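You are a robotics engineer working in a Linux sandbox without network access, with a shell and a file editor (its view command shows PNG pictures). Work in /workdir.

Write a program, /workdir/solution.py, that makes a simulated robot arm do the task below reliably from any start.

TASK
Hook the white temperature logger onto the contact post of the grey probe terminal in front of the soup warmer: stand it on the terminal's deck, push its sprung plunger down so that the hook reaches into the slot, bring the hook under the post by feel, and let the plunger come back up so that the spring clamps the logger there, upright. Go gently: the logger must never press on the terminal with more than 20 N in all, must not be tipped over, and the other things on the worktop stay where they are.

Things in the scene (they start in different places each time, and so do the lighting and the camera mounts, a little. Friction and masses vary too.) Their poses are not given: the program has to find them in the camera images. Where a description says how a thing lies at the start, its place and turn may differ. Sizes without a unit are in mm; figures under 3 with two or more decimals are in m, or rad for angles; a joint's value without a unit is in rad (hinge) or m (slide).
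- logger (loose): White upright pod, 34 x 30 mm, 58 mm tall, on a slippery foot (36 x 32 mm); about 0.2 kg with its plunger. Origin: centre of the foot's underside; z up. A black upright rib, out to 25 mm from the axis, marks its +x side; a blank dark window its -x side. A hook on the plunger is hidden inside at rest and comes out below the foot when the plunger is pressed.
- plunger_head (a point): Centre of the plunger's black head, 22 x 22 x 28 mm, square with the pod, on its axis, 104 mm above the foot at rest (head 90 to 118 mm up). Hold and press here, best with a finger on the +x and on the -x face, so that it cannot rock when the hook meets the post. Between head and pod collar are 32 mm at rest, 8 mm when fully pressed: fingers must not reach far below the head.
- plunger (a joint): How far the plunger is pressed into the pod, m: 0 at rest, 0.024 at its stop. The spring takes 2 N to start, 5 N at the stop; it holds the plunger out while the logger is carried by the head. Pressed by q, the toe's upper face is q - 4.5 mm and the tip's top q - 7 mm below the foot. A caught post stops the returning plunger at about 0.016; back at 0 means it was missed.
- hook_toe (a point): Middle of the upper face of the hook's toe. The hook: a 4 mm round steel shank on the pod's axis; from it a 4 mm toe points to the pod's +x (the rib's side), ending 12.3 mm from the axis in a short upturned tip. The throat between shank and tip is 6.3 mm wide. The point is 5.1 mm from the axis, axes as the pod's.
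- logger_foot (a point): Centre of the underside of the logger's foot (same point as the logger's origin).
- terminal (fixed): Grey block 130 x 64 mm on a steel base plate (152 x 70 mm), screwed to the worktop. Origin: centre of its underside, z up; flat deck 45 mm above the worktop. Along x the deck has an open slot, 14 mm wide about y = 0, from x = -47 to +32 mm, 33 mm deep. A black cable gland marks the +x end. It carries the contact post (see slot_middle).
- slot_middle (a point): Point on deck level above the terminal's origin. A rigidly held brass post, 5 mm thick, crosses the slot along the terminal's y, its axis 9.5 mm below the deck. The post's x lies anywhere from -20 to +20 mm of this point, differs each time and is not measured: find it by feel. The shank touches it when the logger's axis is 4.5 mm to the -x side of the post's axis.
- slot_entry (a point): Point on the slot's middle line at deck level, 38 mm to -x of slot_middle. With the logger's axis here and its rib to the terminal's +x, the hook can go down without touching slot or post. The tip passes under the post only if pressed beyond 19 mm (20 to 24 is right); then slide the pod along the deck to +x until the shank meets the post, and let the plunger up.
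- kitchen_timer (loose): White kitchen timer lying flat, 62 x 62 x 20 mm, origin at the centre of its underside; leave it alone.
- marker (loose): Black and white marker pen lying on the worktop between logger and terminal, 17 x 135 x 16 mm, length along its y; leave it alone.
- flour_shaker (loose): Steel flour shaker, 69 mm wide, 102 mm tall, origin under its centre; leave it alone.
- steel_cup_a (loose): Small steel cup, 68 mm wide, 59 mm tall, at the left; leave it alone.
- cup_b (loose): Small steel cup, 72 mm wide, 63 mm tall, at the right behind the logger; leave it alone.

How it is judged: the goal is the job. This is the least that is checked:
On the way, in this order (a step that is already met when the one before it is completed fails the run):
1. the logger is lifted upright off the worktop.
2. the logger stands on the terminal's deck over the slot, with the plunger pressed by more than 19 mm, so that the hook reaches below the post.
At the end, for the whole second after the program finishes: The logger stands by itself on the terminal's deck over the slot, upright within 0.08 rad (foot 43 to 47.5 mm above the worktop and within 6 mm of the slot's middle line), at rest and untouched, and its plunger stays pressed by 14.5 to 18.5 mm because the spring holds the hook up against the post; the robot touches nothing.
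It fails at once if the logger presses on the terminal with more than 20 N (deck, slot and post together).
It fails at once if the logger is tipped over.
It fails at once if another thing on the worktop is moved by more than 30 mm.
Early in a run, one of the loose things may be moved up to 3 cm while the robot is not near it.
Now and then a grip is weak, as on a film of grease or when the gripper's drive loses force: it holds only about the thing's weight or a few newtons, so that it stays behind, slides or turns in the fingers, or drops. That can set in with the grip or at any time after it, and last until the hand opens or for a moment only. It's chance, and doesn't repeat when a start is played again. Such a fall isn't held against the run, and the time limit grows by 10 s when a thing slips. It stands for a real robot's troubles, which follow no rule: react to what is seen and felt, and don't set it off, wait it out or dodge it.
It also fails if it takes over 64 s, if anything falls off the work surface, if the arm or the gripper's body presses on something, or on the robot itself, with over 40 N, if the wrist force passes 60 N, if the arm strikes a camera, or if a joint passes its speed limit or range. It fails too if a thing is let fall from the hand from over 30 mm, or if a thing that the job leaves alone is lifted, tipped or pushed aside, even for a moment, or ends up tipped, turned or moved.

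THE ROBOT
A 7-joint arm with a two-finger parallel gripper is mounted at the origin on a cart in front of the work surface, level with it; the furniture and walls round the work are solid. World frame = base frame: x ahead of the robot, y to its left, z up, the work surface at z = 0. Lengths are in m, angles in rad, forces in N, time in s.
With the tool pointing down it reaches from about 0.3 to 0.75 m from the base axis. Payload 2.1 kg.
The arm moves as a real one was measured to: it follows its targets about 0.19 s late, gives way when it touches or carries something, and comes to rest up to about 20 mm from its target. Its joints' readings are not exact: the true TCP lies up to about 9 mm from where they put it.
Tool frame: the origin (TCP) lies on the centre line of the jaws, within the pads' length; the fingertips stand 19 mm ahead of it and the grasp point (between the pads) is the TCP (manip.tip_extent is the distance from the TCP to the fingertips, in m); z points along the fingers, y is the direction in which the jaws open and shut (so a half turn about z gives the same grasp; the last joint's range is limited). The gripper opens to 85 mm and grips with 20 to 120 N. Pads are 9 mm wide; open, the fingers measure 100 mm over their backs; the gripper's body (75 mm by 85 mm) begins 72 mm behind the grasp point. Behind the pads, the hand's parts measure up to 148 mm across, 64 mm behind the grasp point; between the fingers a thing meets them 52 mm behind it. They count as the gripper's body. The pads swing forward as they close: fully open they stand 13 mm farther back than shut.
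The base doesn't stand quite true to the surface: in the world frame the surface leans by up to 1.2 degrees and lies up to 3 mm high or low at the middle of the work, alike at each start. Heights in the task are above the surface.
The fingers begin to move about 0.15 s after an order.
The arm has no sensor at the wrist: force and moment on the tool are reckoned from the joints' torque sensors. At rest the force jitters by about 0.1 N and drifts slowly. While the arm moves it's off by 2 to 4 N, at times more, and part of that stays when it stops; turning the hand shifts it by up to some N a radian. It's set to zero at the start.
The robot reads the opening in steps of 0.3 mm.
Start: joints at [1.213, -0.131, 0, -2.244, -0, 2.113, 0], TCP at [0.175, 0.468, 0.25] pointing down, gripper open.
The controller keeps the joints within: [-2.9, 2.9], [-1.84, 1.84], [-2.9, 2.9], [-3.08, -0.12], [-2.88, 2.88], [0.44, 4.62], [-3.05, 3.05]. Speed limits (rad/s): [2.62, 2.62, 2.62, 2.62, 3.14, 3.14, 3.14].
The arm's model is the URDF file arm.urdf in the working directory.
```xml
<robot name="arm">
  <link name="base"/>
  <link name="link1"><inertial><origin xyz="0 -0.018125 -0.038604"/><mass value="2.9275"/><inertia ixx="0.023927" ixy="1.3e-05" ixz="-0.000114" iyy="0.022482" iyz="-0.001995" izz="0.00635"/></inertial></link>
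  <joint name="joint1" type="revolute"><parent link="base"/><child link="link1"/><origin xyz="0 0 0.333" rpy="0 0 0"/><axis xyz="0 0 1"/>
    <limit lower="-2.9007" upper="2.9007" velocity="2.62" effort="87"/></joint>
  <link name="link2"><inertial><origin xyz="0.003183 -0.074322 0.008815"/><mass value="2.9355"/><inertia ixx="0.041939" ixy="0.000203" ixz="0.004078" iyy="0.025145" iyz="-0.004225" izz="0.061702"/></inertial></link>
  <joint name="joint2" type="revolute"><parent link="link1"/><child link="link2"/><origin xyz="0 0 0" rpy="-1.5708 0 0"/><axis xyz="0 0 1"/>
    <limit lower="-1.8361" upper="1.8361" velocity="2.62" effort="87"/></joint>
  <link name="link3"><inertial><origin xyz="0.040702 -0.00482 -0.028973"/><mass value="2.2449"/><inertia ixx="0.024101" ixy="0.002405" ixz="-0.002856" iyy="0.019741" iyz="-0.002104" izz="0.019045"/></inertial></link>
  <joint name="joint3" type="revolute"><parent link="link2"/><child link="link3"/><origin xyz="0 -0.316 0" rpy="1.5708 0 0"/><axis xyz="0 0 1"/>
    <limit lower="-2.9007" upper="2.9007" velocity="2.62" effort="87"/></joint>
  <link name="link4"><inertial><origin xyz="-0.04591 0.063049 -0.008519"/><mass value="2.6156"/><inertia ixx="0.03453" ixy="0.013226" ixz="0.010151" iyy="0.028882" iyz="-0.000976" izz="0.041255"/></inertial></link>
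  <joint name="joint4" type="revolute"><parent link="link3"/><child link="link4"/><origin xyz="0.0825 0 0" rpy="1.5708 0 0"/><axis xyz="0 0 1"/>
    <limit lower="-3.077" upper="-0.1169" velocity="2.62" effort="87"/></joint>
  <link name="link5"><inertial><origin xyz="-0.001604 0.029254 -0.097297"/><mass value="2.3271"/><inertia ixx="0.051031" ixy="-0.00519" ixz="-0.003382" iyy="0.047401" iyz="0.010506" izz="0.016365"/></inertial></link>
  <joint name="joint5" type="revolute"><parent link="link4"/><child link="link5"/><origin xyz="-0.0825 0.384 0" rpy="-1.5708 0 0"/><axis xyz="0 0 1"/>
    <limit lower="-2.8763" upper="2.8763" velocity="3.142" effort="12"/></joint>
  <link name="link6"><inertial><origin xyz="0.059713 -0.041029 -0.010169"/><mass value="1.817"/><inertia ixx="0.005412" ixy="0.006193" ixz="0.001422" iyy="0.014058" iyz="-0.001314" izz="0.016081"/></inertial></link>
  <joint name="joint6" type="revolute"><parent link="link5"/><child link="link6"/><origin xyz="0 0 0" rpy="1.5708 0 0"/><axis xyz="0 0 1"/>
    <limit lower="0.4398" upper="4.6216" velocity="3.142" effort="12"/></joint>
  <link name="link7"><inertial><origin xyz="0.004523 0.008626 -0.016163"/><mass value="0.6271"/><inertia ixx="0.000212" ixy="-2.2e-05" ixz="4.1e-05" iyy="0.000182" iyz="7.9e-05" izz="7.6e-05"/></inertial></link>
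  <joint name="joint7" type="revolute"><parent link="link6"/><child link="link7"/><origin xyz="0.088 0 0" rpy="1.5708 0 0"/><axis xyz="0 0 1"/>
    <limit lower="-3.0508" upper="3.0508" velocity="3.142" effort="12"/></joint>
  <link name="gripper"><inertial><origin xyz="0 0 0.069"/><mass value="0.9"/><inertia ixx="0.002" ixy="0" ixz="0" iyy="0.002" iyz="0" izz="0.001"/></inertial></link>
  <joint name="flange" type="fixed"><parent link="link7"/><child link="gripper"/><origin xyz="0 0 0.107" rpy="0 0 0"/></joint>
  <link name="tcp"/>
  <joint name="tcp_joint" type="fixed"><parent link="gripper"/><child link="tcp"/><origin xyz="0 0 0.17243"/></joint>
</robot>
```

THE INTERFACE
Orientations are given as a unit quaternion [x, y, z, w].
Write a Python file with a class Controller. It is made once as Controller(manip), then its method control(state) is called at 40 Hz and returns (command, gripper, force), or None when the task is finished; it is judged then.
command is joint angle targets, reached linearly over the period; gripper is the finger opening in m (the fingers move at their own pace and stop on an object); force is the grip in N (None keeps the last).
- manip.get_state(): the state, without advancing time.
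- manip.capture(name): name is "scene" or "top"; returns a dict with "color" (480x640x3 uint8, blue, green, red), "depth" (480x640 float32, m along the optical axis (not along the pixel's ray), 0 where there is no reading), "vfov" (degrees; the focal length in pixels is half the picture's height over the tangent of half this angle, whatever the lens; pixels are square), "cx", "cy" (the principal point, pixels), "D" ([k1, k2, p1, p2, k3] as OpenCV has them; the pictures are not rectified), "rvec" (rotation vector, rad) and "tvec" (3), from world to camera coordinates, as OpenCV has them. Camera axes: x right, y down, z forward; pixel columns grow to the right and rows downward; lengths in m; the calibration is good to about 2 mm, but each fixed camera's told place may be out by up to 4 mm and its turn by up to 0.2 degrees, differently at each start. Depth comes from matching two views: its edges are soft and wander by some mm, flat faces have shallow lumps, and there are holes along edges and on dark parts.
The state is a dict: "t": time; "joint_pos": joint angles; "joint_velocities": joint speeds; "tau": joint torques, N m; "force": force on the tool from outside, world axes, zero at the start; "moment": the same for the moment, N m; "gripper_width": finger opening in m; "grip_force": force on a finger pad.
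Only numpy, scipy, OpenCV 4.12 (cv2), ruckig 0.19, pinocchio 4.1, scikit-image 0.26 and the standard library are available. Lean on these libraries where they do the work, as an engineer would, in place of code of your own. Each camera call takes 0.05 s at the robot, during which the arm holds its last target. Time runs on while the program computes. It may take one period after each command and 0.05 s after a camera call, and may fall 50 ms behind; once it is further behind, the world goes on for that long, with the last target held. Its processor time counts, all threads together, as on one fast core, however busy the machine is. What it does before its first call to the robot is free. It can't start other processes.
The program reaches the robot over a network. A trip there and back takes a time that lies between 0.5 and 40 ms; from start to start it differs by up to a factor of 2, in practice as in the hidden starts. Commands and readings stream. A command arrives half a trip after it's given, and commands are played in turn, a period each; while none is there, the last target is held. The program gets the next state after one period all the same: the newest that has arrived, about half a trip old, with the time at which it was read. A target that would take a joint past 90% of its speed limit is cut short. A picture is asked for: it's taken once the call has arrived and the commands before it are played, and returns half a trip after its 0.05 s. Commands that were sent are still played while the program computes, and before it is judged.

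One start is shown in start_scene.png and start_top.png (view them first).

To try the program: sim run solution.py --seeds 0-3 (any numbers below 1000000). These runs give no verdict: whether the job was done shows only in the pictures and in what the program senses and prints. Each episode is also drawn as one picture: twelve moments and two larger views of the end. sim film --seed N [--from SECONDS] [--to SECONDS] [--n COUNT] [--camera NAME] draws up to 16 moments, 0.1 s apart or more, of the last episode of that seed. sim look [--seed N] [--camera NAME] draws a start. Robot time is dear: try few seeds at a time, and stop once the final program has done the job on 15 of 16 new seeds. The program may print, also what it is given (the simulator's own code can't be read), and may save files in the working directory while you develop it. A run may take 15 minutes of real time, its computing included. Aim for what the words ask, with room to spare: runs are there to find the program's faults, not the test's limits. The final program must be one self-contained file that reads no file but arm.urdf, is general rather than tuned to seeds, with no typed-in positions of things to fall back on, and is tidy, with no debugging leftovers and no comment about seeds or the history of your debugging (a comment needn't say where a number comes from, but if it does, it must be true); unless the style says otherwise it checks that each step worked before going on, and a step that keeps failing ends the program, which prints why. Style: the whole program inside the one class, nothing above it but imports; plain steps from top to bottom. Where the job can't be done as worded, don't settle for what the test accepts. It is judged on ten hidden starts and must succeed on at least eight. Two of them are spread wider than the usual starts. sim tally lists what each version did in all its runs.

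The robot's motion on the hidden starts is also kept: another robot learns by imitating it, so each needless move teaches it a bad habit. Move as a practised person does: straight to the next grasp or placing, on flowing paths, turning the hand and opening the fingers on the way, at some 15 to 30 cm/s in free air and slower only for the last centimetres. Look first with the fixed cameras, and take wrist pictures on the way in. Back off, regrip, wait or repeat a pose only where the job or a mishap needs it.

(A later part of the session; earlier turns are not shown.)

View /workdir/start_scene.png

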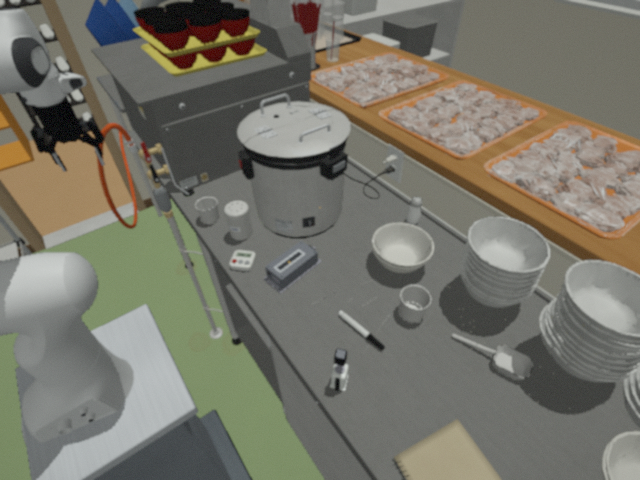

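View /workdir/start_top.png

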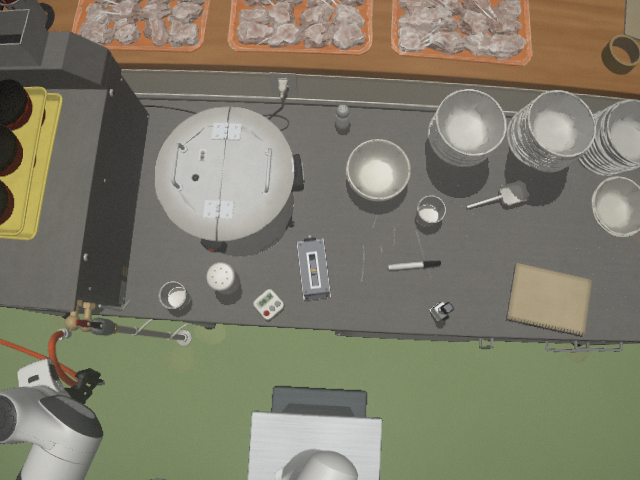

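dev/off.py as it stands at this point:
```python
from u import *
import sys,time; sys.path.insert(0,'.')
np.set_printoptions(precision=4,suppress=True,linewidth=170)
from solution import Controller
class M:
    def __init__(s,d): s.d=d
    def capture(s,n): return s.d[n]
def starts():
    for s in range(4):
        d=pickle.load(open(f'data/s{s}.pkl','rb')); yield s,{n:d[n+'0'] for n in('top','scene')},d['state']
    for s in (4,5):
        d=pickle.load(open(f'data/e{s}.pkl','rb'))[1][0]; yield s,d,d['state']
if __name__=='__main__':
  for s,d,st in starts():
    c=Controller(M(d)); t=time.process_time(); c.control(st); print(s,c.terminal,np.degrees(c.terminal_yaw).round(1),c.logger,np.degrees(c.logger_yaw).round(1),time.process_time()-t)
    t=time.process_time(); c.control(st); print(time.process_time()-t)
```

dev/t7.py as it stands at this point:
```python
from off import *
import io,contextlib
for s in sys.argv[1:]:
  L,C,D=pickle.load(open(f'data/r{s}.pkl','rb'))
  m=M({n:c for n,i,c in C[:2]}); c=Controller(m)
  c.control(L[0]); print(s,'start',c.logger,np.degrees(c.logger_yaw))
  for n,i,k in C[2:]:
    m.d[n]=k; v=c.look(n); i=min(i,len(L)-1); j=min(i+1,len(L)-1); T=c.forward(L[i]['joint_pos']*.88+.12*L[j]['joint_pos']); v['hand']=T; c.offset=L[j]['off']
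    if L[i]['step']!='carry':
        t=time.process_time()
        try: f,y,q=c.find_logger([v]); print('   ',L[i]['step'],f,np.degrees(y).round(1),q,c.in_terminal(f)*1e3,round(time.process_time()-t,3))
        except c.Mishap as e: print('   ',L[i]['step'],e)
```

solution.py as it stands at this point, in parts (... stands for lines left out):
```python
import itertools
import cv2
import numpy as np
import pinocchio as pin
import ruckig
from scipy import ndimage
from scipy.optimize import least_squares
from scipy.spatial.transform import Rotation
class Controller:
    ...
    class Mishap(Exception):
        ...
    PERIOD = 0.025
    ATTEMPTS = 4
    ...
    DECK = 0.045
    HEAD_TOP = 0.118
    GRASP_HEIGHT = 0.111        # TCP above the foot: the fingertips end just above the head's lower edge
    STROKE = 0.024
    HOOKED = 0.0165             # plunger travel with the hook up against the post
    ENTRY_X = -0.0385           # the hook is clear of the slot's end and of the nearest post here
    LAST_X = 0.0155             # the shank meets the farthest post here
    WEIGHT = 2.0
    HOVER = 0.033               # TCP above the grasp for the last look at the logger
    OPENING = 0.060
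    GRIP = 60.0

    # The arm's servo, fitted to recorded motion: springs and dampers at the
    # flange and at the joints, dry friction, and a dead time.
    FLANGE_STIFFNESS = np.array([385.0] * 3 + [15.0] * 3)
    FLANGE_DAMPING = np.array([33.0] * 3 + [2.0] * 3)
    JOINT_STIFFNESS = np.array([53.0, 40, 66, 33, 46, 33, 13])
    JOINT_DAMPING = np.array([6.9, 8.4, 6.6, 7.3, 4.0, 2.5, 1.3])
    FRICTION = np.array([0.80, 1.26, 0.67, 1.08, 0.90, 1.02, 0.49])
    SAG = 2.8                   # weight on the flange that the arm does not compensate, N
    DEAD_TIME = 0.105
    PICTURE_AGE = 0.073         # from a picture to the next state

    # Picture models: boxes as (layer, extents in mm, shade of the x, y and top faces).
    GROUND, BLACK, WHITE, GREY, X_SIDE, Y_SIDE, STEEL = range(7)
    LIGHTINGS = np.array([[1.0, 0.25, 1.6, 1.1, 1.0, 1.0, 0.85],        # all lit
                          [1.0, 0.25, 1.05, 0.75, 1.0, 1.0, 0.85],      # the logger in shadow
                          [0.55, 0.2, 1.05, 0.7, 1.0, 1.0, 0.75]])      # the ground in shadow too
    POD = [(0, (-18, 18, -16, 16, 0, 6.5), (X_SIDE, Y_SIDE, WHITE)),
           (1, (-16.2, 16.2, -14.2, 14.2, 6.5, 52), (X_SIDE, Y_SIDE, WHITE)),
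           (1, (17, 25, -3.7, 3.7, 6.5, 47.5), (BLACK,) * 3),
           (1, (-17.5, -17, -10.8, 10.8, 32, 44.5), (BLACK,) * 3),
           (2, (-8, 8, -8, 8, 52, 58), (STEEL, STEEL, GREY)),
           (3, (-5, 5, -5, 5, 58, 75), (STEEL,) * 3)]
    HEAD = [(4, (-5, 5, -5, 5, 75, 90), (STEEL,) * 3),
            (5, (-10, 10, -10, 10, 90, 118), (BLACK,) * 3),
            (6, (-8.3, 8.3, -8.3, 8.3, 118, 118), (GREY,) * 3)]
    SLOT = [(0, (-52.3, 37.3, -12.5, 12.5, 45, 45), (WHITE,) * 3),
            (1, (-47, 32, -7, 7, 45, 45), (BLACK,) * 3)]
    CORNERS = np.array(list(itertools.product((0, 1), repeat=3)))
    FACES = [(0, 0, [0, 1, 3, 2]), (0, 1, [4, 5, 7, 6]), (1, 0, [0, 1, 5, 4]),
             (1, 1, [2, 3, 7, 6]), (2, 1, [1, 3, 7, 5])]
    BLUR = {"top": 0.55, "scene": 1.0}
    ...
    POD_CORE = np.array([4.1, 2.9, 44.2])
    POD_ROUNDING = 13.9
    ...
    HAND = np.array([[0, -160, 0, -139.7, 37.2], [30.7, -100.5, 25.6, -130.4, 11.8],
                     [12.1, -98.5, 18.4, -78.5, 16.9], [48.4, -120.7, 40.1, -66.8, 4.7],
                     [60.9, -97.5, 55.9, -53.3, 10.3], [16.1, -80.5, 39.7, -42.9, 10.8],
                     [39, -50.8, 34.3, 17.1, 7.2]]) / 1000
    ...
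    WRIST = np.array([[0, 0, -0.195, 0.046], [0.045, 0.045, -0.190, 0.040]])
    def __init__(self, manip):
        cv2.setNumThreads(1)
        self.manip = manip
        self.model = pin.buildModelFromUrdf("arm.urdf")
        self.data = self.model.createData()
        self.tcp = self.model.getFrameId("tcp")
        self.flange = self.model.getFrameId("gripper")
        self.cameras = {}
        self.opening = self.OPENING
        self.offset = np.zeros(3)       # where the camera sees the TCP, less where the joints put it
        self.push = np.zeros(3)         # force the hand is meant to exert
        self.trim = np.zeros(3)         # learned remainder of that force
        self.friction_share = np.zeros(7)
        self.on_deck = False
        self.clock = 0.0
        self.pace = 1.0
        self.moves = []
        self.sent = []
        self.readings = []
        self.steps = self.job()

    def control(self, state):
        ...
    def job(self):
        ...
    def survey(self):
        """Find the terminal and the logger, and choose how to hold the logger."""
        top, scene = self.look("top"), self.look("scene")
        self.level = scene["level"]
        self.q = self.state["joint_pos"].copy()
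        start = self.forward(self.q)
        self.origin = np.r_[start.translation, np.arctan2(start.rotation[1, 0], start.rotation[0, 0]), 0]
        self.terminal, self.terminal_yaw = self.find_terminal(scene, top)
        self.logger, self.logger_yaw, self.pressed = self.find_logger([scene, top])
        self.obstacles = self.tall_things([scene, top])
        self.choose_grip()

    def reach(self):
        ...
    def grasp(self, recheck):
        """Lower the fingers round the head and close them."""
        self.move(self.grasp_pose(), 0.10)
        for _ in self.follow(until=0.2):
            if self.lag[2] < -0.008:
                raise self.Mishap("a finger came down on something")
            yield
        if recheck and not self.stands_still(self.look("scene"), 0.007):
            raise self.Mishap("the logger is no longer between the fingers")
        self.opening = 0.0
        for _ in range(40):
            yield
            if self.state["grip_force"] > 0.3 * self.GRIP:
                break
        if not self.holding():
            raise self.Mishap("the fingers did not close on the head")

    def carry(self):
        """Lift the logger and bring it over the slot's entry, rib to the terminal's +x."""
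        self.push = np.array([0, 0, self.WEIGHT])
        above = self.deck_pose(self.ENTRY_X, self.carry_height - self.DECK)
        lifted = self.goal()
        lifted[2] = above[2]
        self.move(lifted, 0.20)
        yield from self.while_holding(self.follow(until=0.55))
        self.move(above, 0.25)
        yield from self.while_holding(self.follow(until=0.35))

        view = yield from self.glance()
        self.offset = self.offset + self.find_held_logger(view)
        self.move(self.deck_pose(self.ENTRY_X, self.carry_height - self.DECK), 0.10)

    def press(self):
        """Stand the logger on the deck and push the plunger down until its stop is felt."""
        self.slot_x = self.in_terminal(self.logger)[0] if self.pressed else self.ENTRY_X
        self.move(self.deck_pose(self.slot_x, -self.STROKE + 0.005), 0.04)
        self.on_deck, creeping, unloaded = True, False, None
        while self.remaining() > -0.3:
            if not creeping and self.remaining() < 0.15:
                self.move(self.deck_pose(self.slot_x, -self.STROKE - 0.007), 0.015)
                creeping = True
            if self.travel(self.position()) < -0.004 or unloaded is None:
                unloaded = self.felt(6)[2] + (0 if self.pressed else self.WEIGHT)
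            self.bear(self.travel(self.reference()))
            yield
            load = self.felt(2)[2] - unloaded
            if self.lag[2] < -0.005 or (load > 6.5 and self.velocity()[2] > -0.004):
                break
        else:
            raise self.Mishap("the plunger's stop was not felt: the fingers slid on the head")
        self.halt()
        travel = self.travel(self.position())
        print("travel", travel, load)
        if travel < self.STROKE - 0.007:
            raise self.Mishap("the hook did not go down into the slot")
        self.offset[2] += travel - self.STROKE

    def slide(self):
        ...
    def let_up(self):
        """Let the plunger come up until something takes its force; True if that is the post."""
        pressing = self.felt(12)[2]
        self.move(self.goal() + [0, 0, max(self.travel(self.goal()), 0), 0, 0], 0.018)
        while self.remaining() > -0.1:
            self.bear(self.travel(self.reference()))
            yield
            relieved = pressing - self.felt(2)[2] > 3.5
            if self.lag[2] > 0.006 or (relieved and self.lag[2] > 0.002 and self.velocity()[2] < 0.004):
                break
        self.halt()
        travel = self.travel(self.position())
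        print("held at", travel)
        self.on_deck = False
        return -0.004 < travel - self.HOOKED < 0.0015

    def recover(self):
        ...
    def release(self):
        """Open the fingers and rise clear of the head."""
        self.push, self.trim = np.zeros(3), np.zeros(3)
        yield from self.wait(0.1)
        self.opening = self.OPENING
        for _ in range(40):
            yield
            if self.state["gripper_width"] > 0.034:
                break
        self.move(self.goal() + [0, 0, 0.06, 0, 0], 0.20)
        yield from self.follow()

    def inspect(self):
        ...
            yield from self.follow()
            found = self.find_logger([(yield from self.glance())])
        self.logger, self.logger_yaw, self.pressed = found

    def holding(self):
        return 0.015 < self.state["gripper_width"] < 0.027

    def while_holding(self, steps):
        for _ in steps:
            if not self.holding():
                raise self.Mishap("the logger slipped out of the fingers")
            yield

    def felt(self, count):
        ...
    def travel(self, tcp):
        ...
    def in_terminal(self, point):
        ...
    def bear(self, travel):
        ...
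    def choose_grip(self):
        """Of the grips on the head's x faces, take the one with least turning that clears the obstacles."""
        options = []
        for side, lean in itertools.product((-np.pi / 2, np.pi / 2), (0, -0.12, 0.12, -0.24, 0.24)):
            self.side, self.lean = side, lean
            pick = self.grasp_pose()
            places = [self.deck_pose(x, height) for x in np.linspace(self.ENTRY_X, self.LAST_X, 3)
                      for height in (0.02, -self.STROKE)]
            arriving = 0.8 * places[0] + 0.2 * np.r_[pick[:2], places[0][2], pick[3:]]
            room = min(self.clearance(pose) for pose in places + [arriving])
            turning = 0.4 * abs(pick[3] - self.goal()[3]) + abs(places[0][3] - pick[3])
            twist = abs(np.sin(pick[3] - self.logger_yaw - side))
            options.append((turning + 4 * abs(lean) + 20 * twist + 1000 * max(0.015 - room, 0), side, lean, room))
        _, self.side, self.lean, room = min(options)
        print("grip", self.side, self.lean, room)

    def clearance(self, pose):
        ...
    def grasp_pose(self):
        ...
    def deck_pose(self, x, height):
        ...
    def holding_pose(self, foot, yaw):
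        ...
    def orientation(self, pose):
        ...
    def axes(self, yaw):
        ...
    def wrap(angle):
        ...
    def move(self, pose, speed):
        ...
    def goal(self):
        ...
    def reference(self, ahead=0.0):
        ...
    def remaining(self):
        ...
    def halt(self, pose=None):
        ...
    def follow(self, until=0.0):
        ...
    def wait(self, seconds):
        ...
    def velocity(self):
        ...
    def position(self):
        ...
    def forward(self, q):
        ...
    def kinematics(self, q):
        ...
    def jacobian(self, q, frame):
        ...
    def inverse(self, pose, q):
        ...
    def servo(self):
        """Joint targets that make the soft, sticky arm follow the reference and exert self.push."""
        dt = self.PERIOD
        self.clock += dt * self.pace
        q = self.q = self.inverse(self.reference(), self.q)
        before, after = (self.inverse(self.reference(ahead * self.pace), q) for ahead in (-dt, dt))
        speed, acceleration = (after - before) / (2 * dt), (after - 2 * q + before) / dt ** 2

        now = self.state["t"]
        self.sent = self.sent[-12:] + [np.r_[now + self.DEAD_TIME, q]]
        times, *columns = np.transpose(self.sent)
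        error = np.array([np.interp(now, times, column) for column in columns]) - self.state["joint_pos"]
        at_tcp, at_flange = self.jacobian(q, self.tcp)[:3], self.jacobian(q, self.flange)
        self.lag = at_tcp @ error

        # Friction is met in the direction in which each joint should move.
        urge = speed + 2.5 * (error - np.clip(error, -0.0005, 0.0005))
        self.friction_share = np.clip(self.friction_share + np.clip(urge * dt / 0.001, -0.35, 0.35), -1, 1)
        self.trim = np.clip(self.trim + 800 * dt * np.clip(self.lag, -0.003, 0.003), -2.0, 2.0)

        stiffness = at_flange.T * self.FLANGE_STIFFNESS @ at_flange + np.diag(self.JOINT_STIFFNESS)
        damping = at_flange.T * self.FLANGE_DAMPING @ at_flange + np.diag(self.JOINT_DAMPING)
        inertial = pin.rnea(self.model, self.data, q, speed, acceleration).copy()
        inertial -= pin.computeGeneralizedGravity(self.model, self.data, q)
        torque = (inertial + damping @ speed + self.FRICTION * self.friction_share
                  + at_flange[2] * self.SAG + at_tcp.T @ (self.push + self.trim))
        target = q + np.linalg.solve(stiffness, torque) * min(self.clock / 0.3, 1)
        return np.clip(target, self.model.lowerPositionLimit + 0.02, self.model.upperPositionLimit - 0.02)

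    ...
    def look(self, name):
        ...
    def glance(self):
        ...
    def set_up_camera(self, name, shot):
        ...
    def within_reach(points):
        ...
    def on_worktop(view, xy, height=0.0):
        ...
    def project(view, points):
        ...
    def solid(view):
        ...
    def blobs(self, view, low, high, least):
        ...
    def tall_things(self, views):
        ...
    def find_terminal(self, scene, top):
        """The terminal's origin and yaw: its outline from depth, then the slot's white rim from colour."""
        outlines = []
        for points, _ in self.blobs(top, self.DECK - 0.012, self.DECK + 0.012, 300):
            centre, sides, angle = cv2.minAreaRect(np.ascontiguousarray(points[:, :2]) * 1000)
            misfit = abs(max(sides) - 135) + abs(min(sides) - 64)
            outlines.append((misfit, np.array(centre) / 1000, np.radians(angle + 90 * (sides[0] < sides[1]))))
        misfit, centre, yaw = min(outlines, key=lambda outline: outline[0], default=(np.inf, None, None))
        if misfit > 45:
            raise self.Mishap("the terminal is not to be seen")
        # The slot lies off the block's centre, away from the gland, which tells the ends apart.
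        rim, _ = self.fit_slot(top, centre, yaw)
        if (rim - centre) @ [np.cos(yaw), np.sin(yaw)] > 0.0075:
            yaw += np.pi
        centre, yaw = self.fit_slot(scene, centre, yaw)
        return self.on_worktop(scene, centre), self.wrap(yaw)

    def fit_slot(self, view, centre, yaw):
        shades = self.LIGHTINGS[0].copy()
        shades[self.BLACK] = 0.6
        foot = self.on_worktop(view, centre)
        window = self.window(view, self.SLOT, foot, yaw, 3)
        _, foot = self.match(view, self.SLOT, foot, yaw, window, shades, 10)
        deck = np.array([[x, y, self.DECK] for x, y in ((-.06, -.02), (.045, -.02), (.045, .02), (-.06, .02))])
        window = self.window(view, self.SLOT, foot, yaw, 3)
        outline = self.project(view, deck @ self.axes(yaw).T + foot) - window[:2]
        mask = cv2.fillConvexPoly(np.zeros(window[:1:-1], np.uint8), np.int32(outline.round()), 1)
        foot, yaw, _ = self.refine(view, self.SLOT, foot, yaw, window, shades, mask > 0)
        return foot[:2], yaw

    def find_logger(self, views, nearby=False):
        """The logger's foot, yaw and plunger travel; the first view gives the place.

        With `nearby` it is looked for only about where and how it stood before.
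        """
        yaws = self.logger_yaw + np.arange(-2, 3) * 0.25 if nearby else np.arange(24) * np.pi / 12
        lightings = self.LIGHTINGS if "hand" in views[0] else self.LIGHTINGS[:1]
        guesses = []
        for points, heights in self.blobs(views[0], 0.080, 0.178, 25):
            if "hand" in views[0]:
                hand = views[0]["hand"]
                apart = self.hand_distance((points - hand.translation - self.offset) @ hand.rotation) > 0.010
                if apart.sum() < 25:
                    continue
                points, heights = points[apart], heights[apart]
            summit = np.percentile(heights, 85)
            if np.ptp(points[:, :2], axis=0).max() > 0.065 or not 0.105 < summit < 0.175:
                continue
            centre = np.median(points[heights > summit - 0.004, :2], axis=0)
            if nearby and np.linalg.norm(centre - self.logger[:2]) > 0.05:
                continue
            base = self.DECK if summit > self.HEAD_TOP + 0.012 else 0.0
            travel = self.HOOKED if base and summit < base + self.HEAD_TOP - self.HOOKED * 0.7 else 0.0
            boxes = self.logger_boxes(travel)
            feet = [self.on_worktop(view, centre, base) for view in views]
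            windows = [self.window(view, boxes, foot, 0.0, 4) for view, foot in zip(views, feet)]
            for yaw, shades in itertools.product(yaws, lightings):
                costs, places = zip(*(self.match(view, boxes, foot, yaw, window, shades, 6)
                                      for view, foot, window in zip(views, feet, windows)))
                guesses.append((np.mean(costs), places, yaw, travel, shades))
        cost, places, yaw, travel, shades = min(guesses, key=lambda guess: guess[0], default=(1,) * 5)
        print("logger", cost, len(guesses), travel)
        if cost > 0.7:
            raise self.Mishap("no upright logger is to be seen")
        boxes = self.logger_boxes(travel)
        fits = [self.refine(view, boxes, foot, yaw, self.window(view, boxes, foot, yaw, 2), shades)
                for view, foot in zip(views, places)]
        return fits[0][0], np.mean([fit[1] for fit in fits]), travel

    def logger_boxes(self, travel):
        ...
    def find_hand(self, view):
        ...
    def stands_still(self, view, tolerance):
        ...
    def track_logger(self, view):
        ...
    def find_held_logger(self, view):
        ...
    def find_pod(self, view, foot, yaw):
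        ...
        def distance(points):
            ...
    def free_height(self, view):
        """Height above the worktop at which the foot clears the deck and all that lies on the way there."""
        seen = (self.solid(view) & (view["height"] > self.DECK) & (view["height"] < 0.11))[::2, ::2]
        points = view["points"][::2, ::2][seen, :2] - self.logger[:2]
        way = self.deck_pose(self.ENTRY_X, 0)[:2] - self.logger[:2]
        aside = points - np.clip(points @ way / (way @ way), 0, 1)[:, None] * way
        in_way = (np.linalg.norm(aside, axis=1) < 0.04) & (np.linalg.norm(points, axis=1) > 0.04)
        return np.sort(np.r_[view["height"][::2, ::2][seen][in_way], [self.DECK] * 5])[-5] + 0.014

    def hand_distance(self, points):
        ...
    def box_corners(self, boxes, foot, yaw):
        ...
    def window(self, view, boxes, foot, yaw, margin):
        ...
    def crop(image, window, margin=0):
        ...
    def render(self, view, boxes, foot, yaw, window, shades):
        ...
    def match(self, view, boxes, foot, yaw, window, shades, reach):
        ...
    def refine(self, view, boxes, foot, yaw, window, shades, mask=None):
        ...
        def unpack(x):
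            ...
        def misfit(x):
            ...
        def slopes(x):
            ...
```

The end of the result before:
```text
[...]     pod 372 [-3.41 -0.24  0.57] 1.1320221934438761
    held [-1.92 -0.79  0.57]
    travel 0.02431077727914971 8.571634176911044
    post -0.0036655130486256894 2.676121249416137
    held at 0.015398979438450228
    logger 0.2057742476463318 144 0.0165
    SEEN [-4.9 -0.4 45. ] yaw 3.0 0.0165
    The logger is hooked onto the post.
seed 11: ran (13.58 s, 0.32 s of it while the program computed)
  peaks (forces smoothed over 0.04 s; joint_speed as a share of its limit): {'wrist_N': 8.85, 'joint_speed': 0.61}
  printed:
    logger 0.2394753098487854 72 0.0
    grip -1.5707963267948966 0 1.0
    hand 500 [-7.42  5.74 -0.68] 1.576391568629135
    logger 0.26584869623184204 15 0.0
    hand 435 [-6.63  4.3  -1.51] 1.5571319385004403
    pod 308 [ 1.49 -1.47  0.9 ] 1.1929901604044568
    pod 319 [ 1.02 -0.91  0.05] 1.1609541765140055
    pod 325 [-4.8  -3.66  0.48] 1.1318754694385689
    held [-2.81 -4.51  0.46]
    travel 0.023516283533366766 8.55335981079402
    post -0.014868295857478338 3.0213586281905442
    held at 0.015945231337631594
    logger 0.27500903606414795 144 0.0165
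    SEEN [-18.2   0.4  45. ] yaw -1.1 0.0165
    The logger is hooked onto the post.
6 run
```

```bash
cd /workdir; cat > dev/cal.py <<'E'
from off import *
import io,contextlib, pinocchio as pin
from scipy.optimize import least_squares
rec=[]
for s in range(2,12):
  L,C,D=pickle.load(open(f'data/r{s}.pkl','rb'))
  m=M({n:c for n,i,c in C[:2]}); c=Controller(m)
  with contextlib.redirect_stdout(io.StringIO()): c.control(L[0])
  qa=lambda i:L[i]['joint_pos']*.88+.12*L[i+1]['joint_pos']
  ih=[i for n,i,k in C if i<len(L) and L[i]['step']=='reach'][-1]; ic=[i for n,i,k in C if i<len(L) and L[i]['step']=='carry'][-1]; ig=[i for i,l in enumerate(L) if l['step']=='carry'][0]
  rec.append((qa(ih),L[ih+1]['off'],L[ig]['joint_pos'],qa(ic),L[ic+1]['off']-L[ic]['off'],D['logger_yaw'],D['terminal_yaw']))
def pt(q,b,z): return c.forward(q+b).act(np.array([0,0,z]))-c.forward(q).act(np.array([0,0,z]))
def res(b,show=False):
    r=[]
    for qh,oh,qg,qc,sh,_,ty in rec:
        h=pt(qh,b,-.1); Tg,Tc=c.forward(qg),c.forward(qc)
        e=(pt(qg,b,.08)-h)@Tg.rotation; e[1]=0
        pred=pt(qc,b,.08)-h-Tc.rotation@e
        a,d=(oh-h)*1e3,(sh-pred)*1e3@c.axes(ty)
        if show: print((oh*1e3).round(1),a.round(1),(sh*1e3@c.axes(ty)).round(1),d.round(1))
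        r+=[a/2.5,d/1.5]
    return np.r_[np.concatenate(r),b/.01]
b=least_squares(res,np.zeros(7),loss='soft_l1').x; print(b); res(b,True)
q=rec[0][2]; print(pin.log3(c.forward(q+b).rotation@c.forward(q).rotation.T), pt(q,b,0))
E
python3 dev/cal.py
```

```text
[-0.011  -0.001   0.0132 -0.0038  0.0204 -0.0161  0.    ]
[-3.1  6.8 -2.6] [-1.   2.2 -0.3] [-6.7  1.3  2. ] [-1.9 -0.3  2.2]
[-3.5  4.7 -2. ] [-1.6 -0.3  0.4] [-3.5  0.6  1. ] [ 0.  -0.3  1.2]
[-4.2  2.3  1.7] [-1.8 -2.6  3.8] [-4.9 -3.1  0.4] [0.1 0.2 0.9]
[-0.9  4.6 -1.6] [ 1.3 -0.   0.8] [-3.6  0.8  1.2] [ 1.  -2.5  1.3]
[ 1.3  4.5 -2.6] [ 3.6 -0.  -0.2] [-6.9  7.   1.1] [-2.2  2.   1.4]
[-1.5  3.7 -4.3] [ 0.6 -0.7 -2. ] [-8.1  6.3  0.4] [-1.6  1.7  0.6]
[ 1.4  3.8 -2.2] [ 2.9 -1.2  0.2] [-5.  -3.5 -0. ] [ 0.4 -0.8  0.2]
[-3.7  6.7 -1.4] [-0.8  2.4  1. ] [-4.9  5.   0.9] [-3.2  1.1  1. ]
[-3.2  5.7  1.4] [-1.1  1.2  3.8] [-2.4 -0.3  0.9] [ 1.6 -2.8  1. ]
[-6.6  4.3 -1.5] [-4.5 -0.4  0.8] [-2.7 -4.7 -0. ] [ 1.8 -2.   0.1]
[ 0.0312  0.0056 -0.0115] [-0.0029  0.0074 -0.0022]
```

```bash
cd /workdir; python3 - <<'E'
s=open('solution.py').read()
def rep(a,b):
    global s
    assert s.count(a)==1,(s.count(a),a); s=s.replace(a,b)
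def between(a,b,new):
    global s
    i=s.index(a); j=s.index(b,i); s=s[:i]+new+s[j:]
rep("    PICTURE_AGE =","""    # Zero errors of the joints' readings, fitted to pictures of the hand and of the carried logger.
    JOINT_ZEROS = np.array([-0.010, 0.0, 0.012, -0.004, 0.019, -0.015, 0.0])
    PICTURE_AGE =""")
rep("        self.data = self.model.createData()\n","""        for joint, zero in enumerate(self.JOINT_ZEROS, 1):
            self.model.jointPlacements[joint] *= pin.SE3(pin.rpy.rpyToMatrix(0, 0, zero), np.zeros(3))
        self.data = self.model.createData()
""")
rep("        self.terminal, self.terminal_yaw = self.find","        self.start_gap = self.q - self.inverse(self.origin, self.q)\n        self.terminal, self.terminal_yaw = self.find")
rep("        target = q + np.linalg.solve(stiffness, torque) * min(self.clock / 0.3, 1)\n","        eased_in = min(self.clock / 0.3, 1)\n        target = q + eased_in * np.linalg.solve(stiffness, torque) + (1 - eased_in) * self.start_gap\n")
between("        self.opening = 0.0\n","    def press(",'''        self.opening = 0.0
        for _ in range(32):
            yield
            if self.holding() and self.firm():
                return
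        raise self.Mishap("the grip is weak" if self.holding() else "the fingers did not close on the head")

    def carry(self):
        """Lift the logger and bring it over the slot's entry, rib to the terminal's +x."""
        self.push = np.array([0, 0, self.WEIGHT])
        standing = self.goal()
        above = self.deck_pose(self.ENTRY_X, self.carry_height - self.DECK)
        self.move(np.r_[standing[:2], above[2], standing[3:]], 0.20)
        for _ in self.while_holding(self.follow(until=0.6)):
            if not self.firm():
                self.move(standing, 0.20)
                yield from self.while_holding(self.follow())
                raise self.Mishap("the grip went weak")
            yield
        self.move(above, 0.25)
        yield from self.while_holding(self.follow(until=0.5))
        self.move(self.deck_pose(self.ENTRY_X, self.SLIP_ROOM), 0.10)
        yield from self.while_holding(self.follow(until=0.0, stroke=-2, ))

''')
between("        self.move(above, 0.25)","    def press(",'''        self.move(above, 0.25)
        yield from self.while_holding(self.follow(until=0.35))

        shift = self.find_held_logger((yield from self.glance()))
        self.offset = self.offset + shift
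        self.move(self.deck_pose(self.ENTRY_X, 0.008), 0.10)
        yield from self.while_holding(self.follow(until=0.3))
        if shift[2] < -0.010:
            self.move(self.deck_pose(self.ENTRY_X, -0.001), 0.04)
            yield from self.follow()
            raise self.Mishap("the logger slid down in the fingers")

''')
rep("    def while_holding(",'''    def firm(self):
        return self.state["grip_force"] > 0.3 * self.GRIP

    def while_holding(''')
rep("[-5] + 0.014","[-5] + self.SLIP_ROOM")
rep("    OPENING = 0.060\n","    SLIP_ROOM = 0.026           # room under the carried foot, in case the head slides down in the fingers\n    OPENING = 0.060\n")
rep('''        """Open the fingers and rise clear of the head."""
''','''        """Open the fingers and rise clear of the head."""
        self.logger_yaw = self.goal()[3] - self.side
''')
rep("twist = abs(np.sin(pick[3] - self.logger_yaw - side))","twist = abs(np.sin(pick[3] - self.logger_yaw - side)) + abs(np.sin(places[0][3] - self.terminal_yaw - side))")
between("        outlines = []","        # The slot lies off",'''        cell, corner = 0.004, np.array([0.0, -0.8])
        height = cv2.medianBlur(top["height"], 3)
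        points = top["points"][(np.abs(height - self.DECK) < 0.012) & self.within_reach(top["points"]), :2]
        plan = np.zeros((200, 400), np.float32)
        plan[tuple(((points - corner) / cell).astype(int).T)] = 1
        grid = (np.moveaxis(np.indices((41, 41)), 0, -1) - 20) * cell

        def on_block(offsets, yaw, margin):
            return (np.abs(offsets @ self.axes(yaw)[:2, :2]) < np.add([0.065, 0.032], margin)).all(axis=-1)

        outlines = []
        for yaw in np.arange(18) * np.pi / 18:
            score = cv2.matchTemplate(plan, np.float32(on_block(grid, yaw, 0)), cv2.TM_CCOEFF_NORMED)
            _, best, _, (column, row) = cv2.minMaxLoc(score)
            outlines.append((best, yaw, corner + (np.array([row, column]) + 20.5) * cell))
        best, yaw, centre = max(outlines, key=lambda outline: outline[0])
        print("terminal", best)
        if best < 0.6:
            raise self.Mishap("the terminal is not to be seen")
        centre = points[on_block(points - centre, yaw, 0.008)].mean(axis=0)
''')
rep("        if (rim - centre) @","        print('dir', (rim - centre) @ [np.cos(yaw), np.sin(yaw)])\n        if (rim - centre) @")
rep("        rim, _ = self.fit_slot(top, centre, yaw)","        rim, yaw = self.fit_slot(top, centre, yaw)")
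rep("shades, mask > 0)","shades, (mask > 0) & unhidden)")
rep("        foot, yaw, _ = self.refine(view, self.SLOT","        unhidden = self.crop(view[\"height\"], window) < self.DECK + 0.02\n        foot, yaw, _ = self.refine(view, self.SLOT")
rep("            windows = [self.window(view, boxes, foot, 0.0, 4)","            shift = self.find_pod(views[0], feet[0], 0.0)\n            if shift is None or abs(shift[2]) > 0.008:\n                continue\n            windows = [self.window(view, boxes, foot, 0.0, 4)")
rep("                guesses.append((np.mean(costs), places","                doubt = 0 if self.logger_yaw is None else 0.05 * (1 - np.cos(yaw - self.logger_yaw))\n                guesses.append((np.mean(costs) + doubt, places")
rep("        self.on_deck = False\n        self.clock","        self.logger_yaw = None\n        self.on_deck = False\n        self.clock")
rep("if cost > 0.7:","if cost > 0.85:")
open('solution.py','w').write(s)
E
OPENBLAS_NUM_THREADS=1 python3 dev/t7.py 0 1 2 3 4 5 6 7 8 9 10 11 | grep -v -e grip -e pod | cut -c1-110
```

```text
terminal 0.8063474297523499
dir 0.0181650265500095
logger 0.2148188352584839 24 0.0
0 start [ 0.5261 -0.1978  0.0036] 187.60099663669183
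logger 0.3536743435962867 72 0.0
    grasp [ 0.5266 -0.1964  0.0036] 190.6 0.0 [  36.0305 -126.6504   -0.    ] 0.085
logger 0.3717772286472163 72 0.0
    inspect [ 0.5304 -0.2151  0.0035] 185.6 0.0 [  48.1388 -141.4365   -0.    ] 0.084
logger 0.356851033502563 72 0.0
    grasp [ 0.5306 -0.2152  0.0035] 184.9 0.0 [  48.3735 -141.4096   -0.    ] 0.09
logger 0.389017320927193 72 0.0165
    inspect [ 0.5631 -0.0695  0.0482] 334.8 0.0165 [ 8.3795  2.2947 44.9919] 0.087
logger 0.3793256056867145 72 0.0165
    grasp [ 0.5633 -0.0692  0.0482] 333.9 0.0165 [ 8.4012  2.6309 44.9919] 0.086
logger 0.3845129979215167 72 0.0165
    inspect [ 0.5621 -0.0714  0.0482] 333.3 0.0165 [ 8.3618  0.1368 44.9919] 0.079
logger 0.40030095702033264 72 0.0165
    grasp [ 0.5621 -0.0715  0.0482] 333.1 0.0165 [ 8.3988  0.0724 44.9919] 0.078
logger 0.3926889074407123 72 0.0165
    inspect [ 0.5616 -0.072   0.0482] 333.8 0.0165 [ 8.2751 -0.6408 44.9919] 0.081
terminal 0.8221700191497803
dir 0.0013941915358334999
logger 0.31008678674697876 24 0.0
1 start [ 0.6286 -0.2368 -0.0023] 27.977597449798097
logger 0.31457385553191547 72 0.0
    grasp [ 0.6517 -0.2468 -0.0027] 28.3 0.0 [ -29.9787 -251.4386    0.0001] 0.083
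logger 0.23217973245452292 72 0.0165
    inspect [ 0.5583 -0.0111  0.0441] 24.3 0.0165 [-12.4463   1.8014  44.9948] 0.081
terminal 0.8189090490341187
dir 0.018980027803523435
logger 0.23914816975593567 24 0.0
2 start [ 0.6205 -0.3218 -0.002 ] 111.63898164811916
logger 0.25038807619094233 72 0.0
    reach [ 0.6351 -0.311  -0.0021] 122.1 0.0 [ 187.2573 -128.5935    0.0001] 0.083
logger 0.26832537878035884 72 0.0
    grasp [ 0.6364 -0.3102 -0.0022] 118.4 0.0 [ 188.2181 -127.3728    0.0001] 0.082
logger 0.3698778479340381 72 0.0165
    inspect [ 0.5144 -0.1182  0.0448] 337.6 0.0165 [-0.5069  0.3946 44.9957] 0.083
terminal 0.8413782715797424
dir 0.0005681534910267765
logger 0.1817460060119629 24 0.0
3 start [ 0.4803 -0.3019  0.004 ] 85.09790515006736
logger 0.6059406046924227 72 0.0
    reach [ 0.5017 -0.3098  0.0037] 84.1 0.0 [ -28.776  -202.819    -0.0001] 0.091
logger 0.5427324419078463 72 0.0
    grasp [ 0.5011 -0.3098  0.0037] 86.0 0.0 [ -29.3646 -202.7541   -0.0001] 0.082
logger 0.4000539382225369 72 0.0165
    inspect [ 0.4935 -0.1092  0.0482] -3.1 0.0165 [-20.7175  -2.2681  44.9942] 0.078
terminal 0.7872578501701355
dir 0.016155944270647166
logger 0.08920621871948242 24 0.0
4 start [ 0.4813 -0.1846  0.0044] 350.27895404186427
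logger 0.3305053697331043 72 0.0
    reach [ 0.4993 -0.1928  0.0041] 348.4 0.0 [ -48.1134 -245.2704   -0.0003] 0.084
logger 0.41100454194379765 72 0.0
    grasp [ 0.4995 -0.193   0.0041] 347.3 0.0 [ -47.8551 -245.3933   -0.0003] 0.086
logger 0.34334736926389653 72 0.0165
    inspect [0.6424 0.0127 0.0464] 336.0 0.0165 [-0.4707  0.1104 44.9931] 0.073
terminal 0.8129420876502991
dir 0.015147592762738402
logger 0.2247447669506073 24 0.0
5 start [ 0.4628 -0.2734  0.0022] 258.6852920272014
logger 0.30890206321869956 72 0.0
    reach [ 0.4626 -0.2736  0.0022] 259.1 0.0 [ -43.4845 -240.9723   -0.0002] 0.09
logger 0.23750714286957847 72 0.0
    recover [ 0.4361 -0.2621  0.0026] 260.2 0.0 [ -71.8332 -235.2994   -0.0002] 0.082
logger 0.22522125467454063 72 0.0
    inspect [ 0.4364 -0.2617  0.0026] 259.9 0.0 [ -71.6155 -234.8268   -0.0002] 0.081
logger 0.23341665491257774 72 0.0
    reach [ 0.4362 -0.2617  0.0026] 260.3 0.0 [ -71.773  -234.9069   -0.0002] 0.082
logger 0.33257037800050704 72 0.0165
    inspect [ 0.5336 -0.0456  0.0456] 348.1 0.0165 [-22.8659  -3.2998  44.9941] 0.079
terminal 0.856501042842865
dir 0.01808788463951193
logger 0.24717098474502563 24 0.0
6 start [ 0.5975 -0.2985 -0.0015] 143.12528226683116
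logger 0.18507546177947615 72 0.0
    reach [ 0.6212 -0.3013 -0.0018] 140.7 0.0 [ 180.0421 -168.1909    0.0001] 0.082
logger 0.2506685256108055 72 0.0
    reach [ 0.621  -0.3009 -0.0018] 140.0 0.0 [ 179.7913 -167.776     0.0001] 0.084
logger 0.29923319808089827 72 0.0
    grasp [ 0.6211 -0.301  -0.0018] 138.3 0.0 [ 179.8683 -167.8253    0.0001] 0.08
logger 0.2850865778580183 72 0.0165
    inspect [ 0.4787 -0.1134  0.045 ] -6.5 0.0165 [15.1934  1.0242 44.9957] 0.081
terminal 0.8144438862800598
dir 0.015437873869382092
logger 0.14788904786109924 24 0.0
7 start [ 0.6362 -0.3263 -0.0039] 154.89326751576584
logger 0.26419039809861866 72 0.0
    reach [ 0.6225 -0.3337 -0.0037] 154.0 0.0 [ 143.2749 -318.1202    0.0001] 0.077
logger 0.33857067668595997 72 0.0
    reach [ 0.6214 -0.3341 -0.0037] 149.2 0.0 [ 142.3248 -318.8168    0.    ] 0.081
logger 0.4345410689131328 72 0.0
    grasp [ 0.6222 -0.3334 -0.0037] 151.3 0.0 [ 142.8792 -317.9339    0.    ] 0.081
logger 0.4234262536210346 72 0.0165
    inspect [0.5614 0.02   0.0421] 193.5 0.0165 [-14.0113   4.7156  44.9948] 0.079
terminal 0.8590476512908936
dir -0.003994744668327474
logger 0.1308102011680603 24 0.0
8 start [ 0.4646 -0.363   0.0027] 2.713726562258067
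logger 0.2643994528865813 72 0.0
    reach [ 0.4799 -0.3599  0.0024] 2.4 0.0 [-100.9804 -340.1888   -0.0001] 0.086
logger 0.29394714423179613 72 0.0
    reach [ 0.4797 -0.3601  0.0024] 3.4 0.0 [-101.2474 -340.3056   -0.0001] 0.08
logger 0.2532982666110991 72 0.0
    grasp [ 0.4797 -0.3597  0.0024] 1.5 0.0 [-101.0908 -339.9554   -0.0001] 0.082
logger 0.23639367692543592 72 0.0165
    inspect [ 0.4882 -0.0012  0.0465] 16.9 0.0165 [10.2103  0.7553 44.996 ] 0.083
terminal 0.8305140137672424
dir 0.0009448057649819082
logger 0.3357800841331482 24 0.0
9 start [ 0.5936 -0.1952 -0.0012] 107.94087785324288
logger 0.27282409510243755 72 0.0
    reach [ 0.6124 -0.1875 -0.0014] 105.4 0.0 [ -36.5018 -115.1267    0.    ] 0.079
logger 0.2694823010884605 72 0.0
    reach [ 0.6131 -0.1869 -0.0014] 103.9 0.0 [ -35.5615 -114.8696    0.    ] 0.079
logger 0.310193405958303 72 0.0
    grasp [ 0.613  -0.1867 -0.0014] 103.4 0.0 [ -35.562  -114.6739    0.    ] 0.081
logger 0.259771540208534 72 0.0165
    inspect [ 0.605  -0.0662  0.044 ] 27.6 0.0165 [ 4.013  -0.4096 44.9954] 0.076
terminal 0.845499575138092
dir 0.014545826954691725
logger 0.19098535180091858 24 0.0
10 start [ 0.4051 -0.2782  0.0078] 292.06710642056674
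logger 0.13365820457031477 72 0.0
    reach [ 0.405  -0.2779  0.0078] 294.5 0.0 [-133.4509 -141.4295   -0.0002] 0.079
logger 0.14020470191528547 72 0.0
    reach [ 0.4111 -0.298   0.0077] 294.1 0.0 [-120.7808 -158.1592   -0.0002] 0.088
logger 0.13608399440338362 72 0.0
    reach [ 0.4112 -0.2983  0.0077] 294.6 0.0 [-120.5613 -158.4575   -0.0002] 0.077
logger 0.15654442121078718 72 0.0
    grasp [ 0.4111 -0.2984  0.0077] 295.5 0.0 [-120.6525 -158.5466   -0.0002] 0.075
logger 0.22563674792520627 72 0.0165
    inspect [ 0.5751 -0.19    0.0502] 342.8 0.0165 [-4.831  -0.3773 44.9944] 0.072
terminal 0.8540902733802795
dir 0.015778347186918767
logger 0.2394753098487854 24 0.0
11 start [ 0.5918 -0.3243  0.0016] 69.54737570581985
logger 0.2745264621636211 72 0.0
    reach [ 0.584  -0.2987  0.0016] 68.7 0.0 [ 138.3819 -158.5499    0.    ] 0.076
logger 0.26637880524604907 72 0.0
    reach [ 0.584  -0.2988  0.0016] 67.8 0.0 [ 138.4262 -158.5615    0.    ] 0.083
logger 0.37770099847092226 72 0.0
    grasp [ 0.5839 -0.2986  0.0016] 68.3 0.0 [ 138.2916 -158.4555    0.    ] 0.076
logger 0.3333021896382737 72 0.0165
    inspect [ 0.5178 -0.0858  0.0474] 331.8 0.0165 [-18.2068   0.4091  44.9937] 0.076
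```

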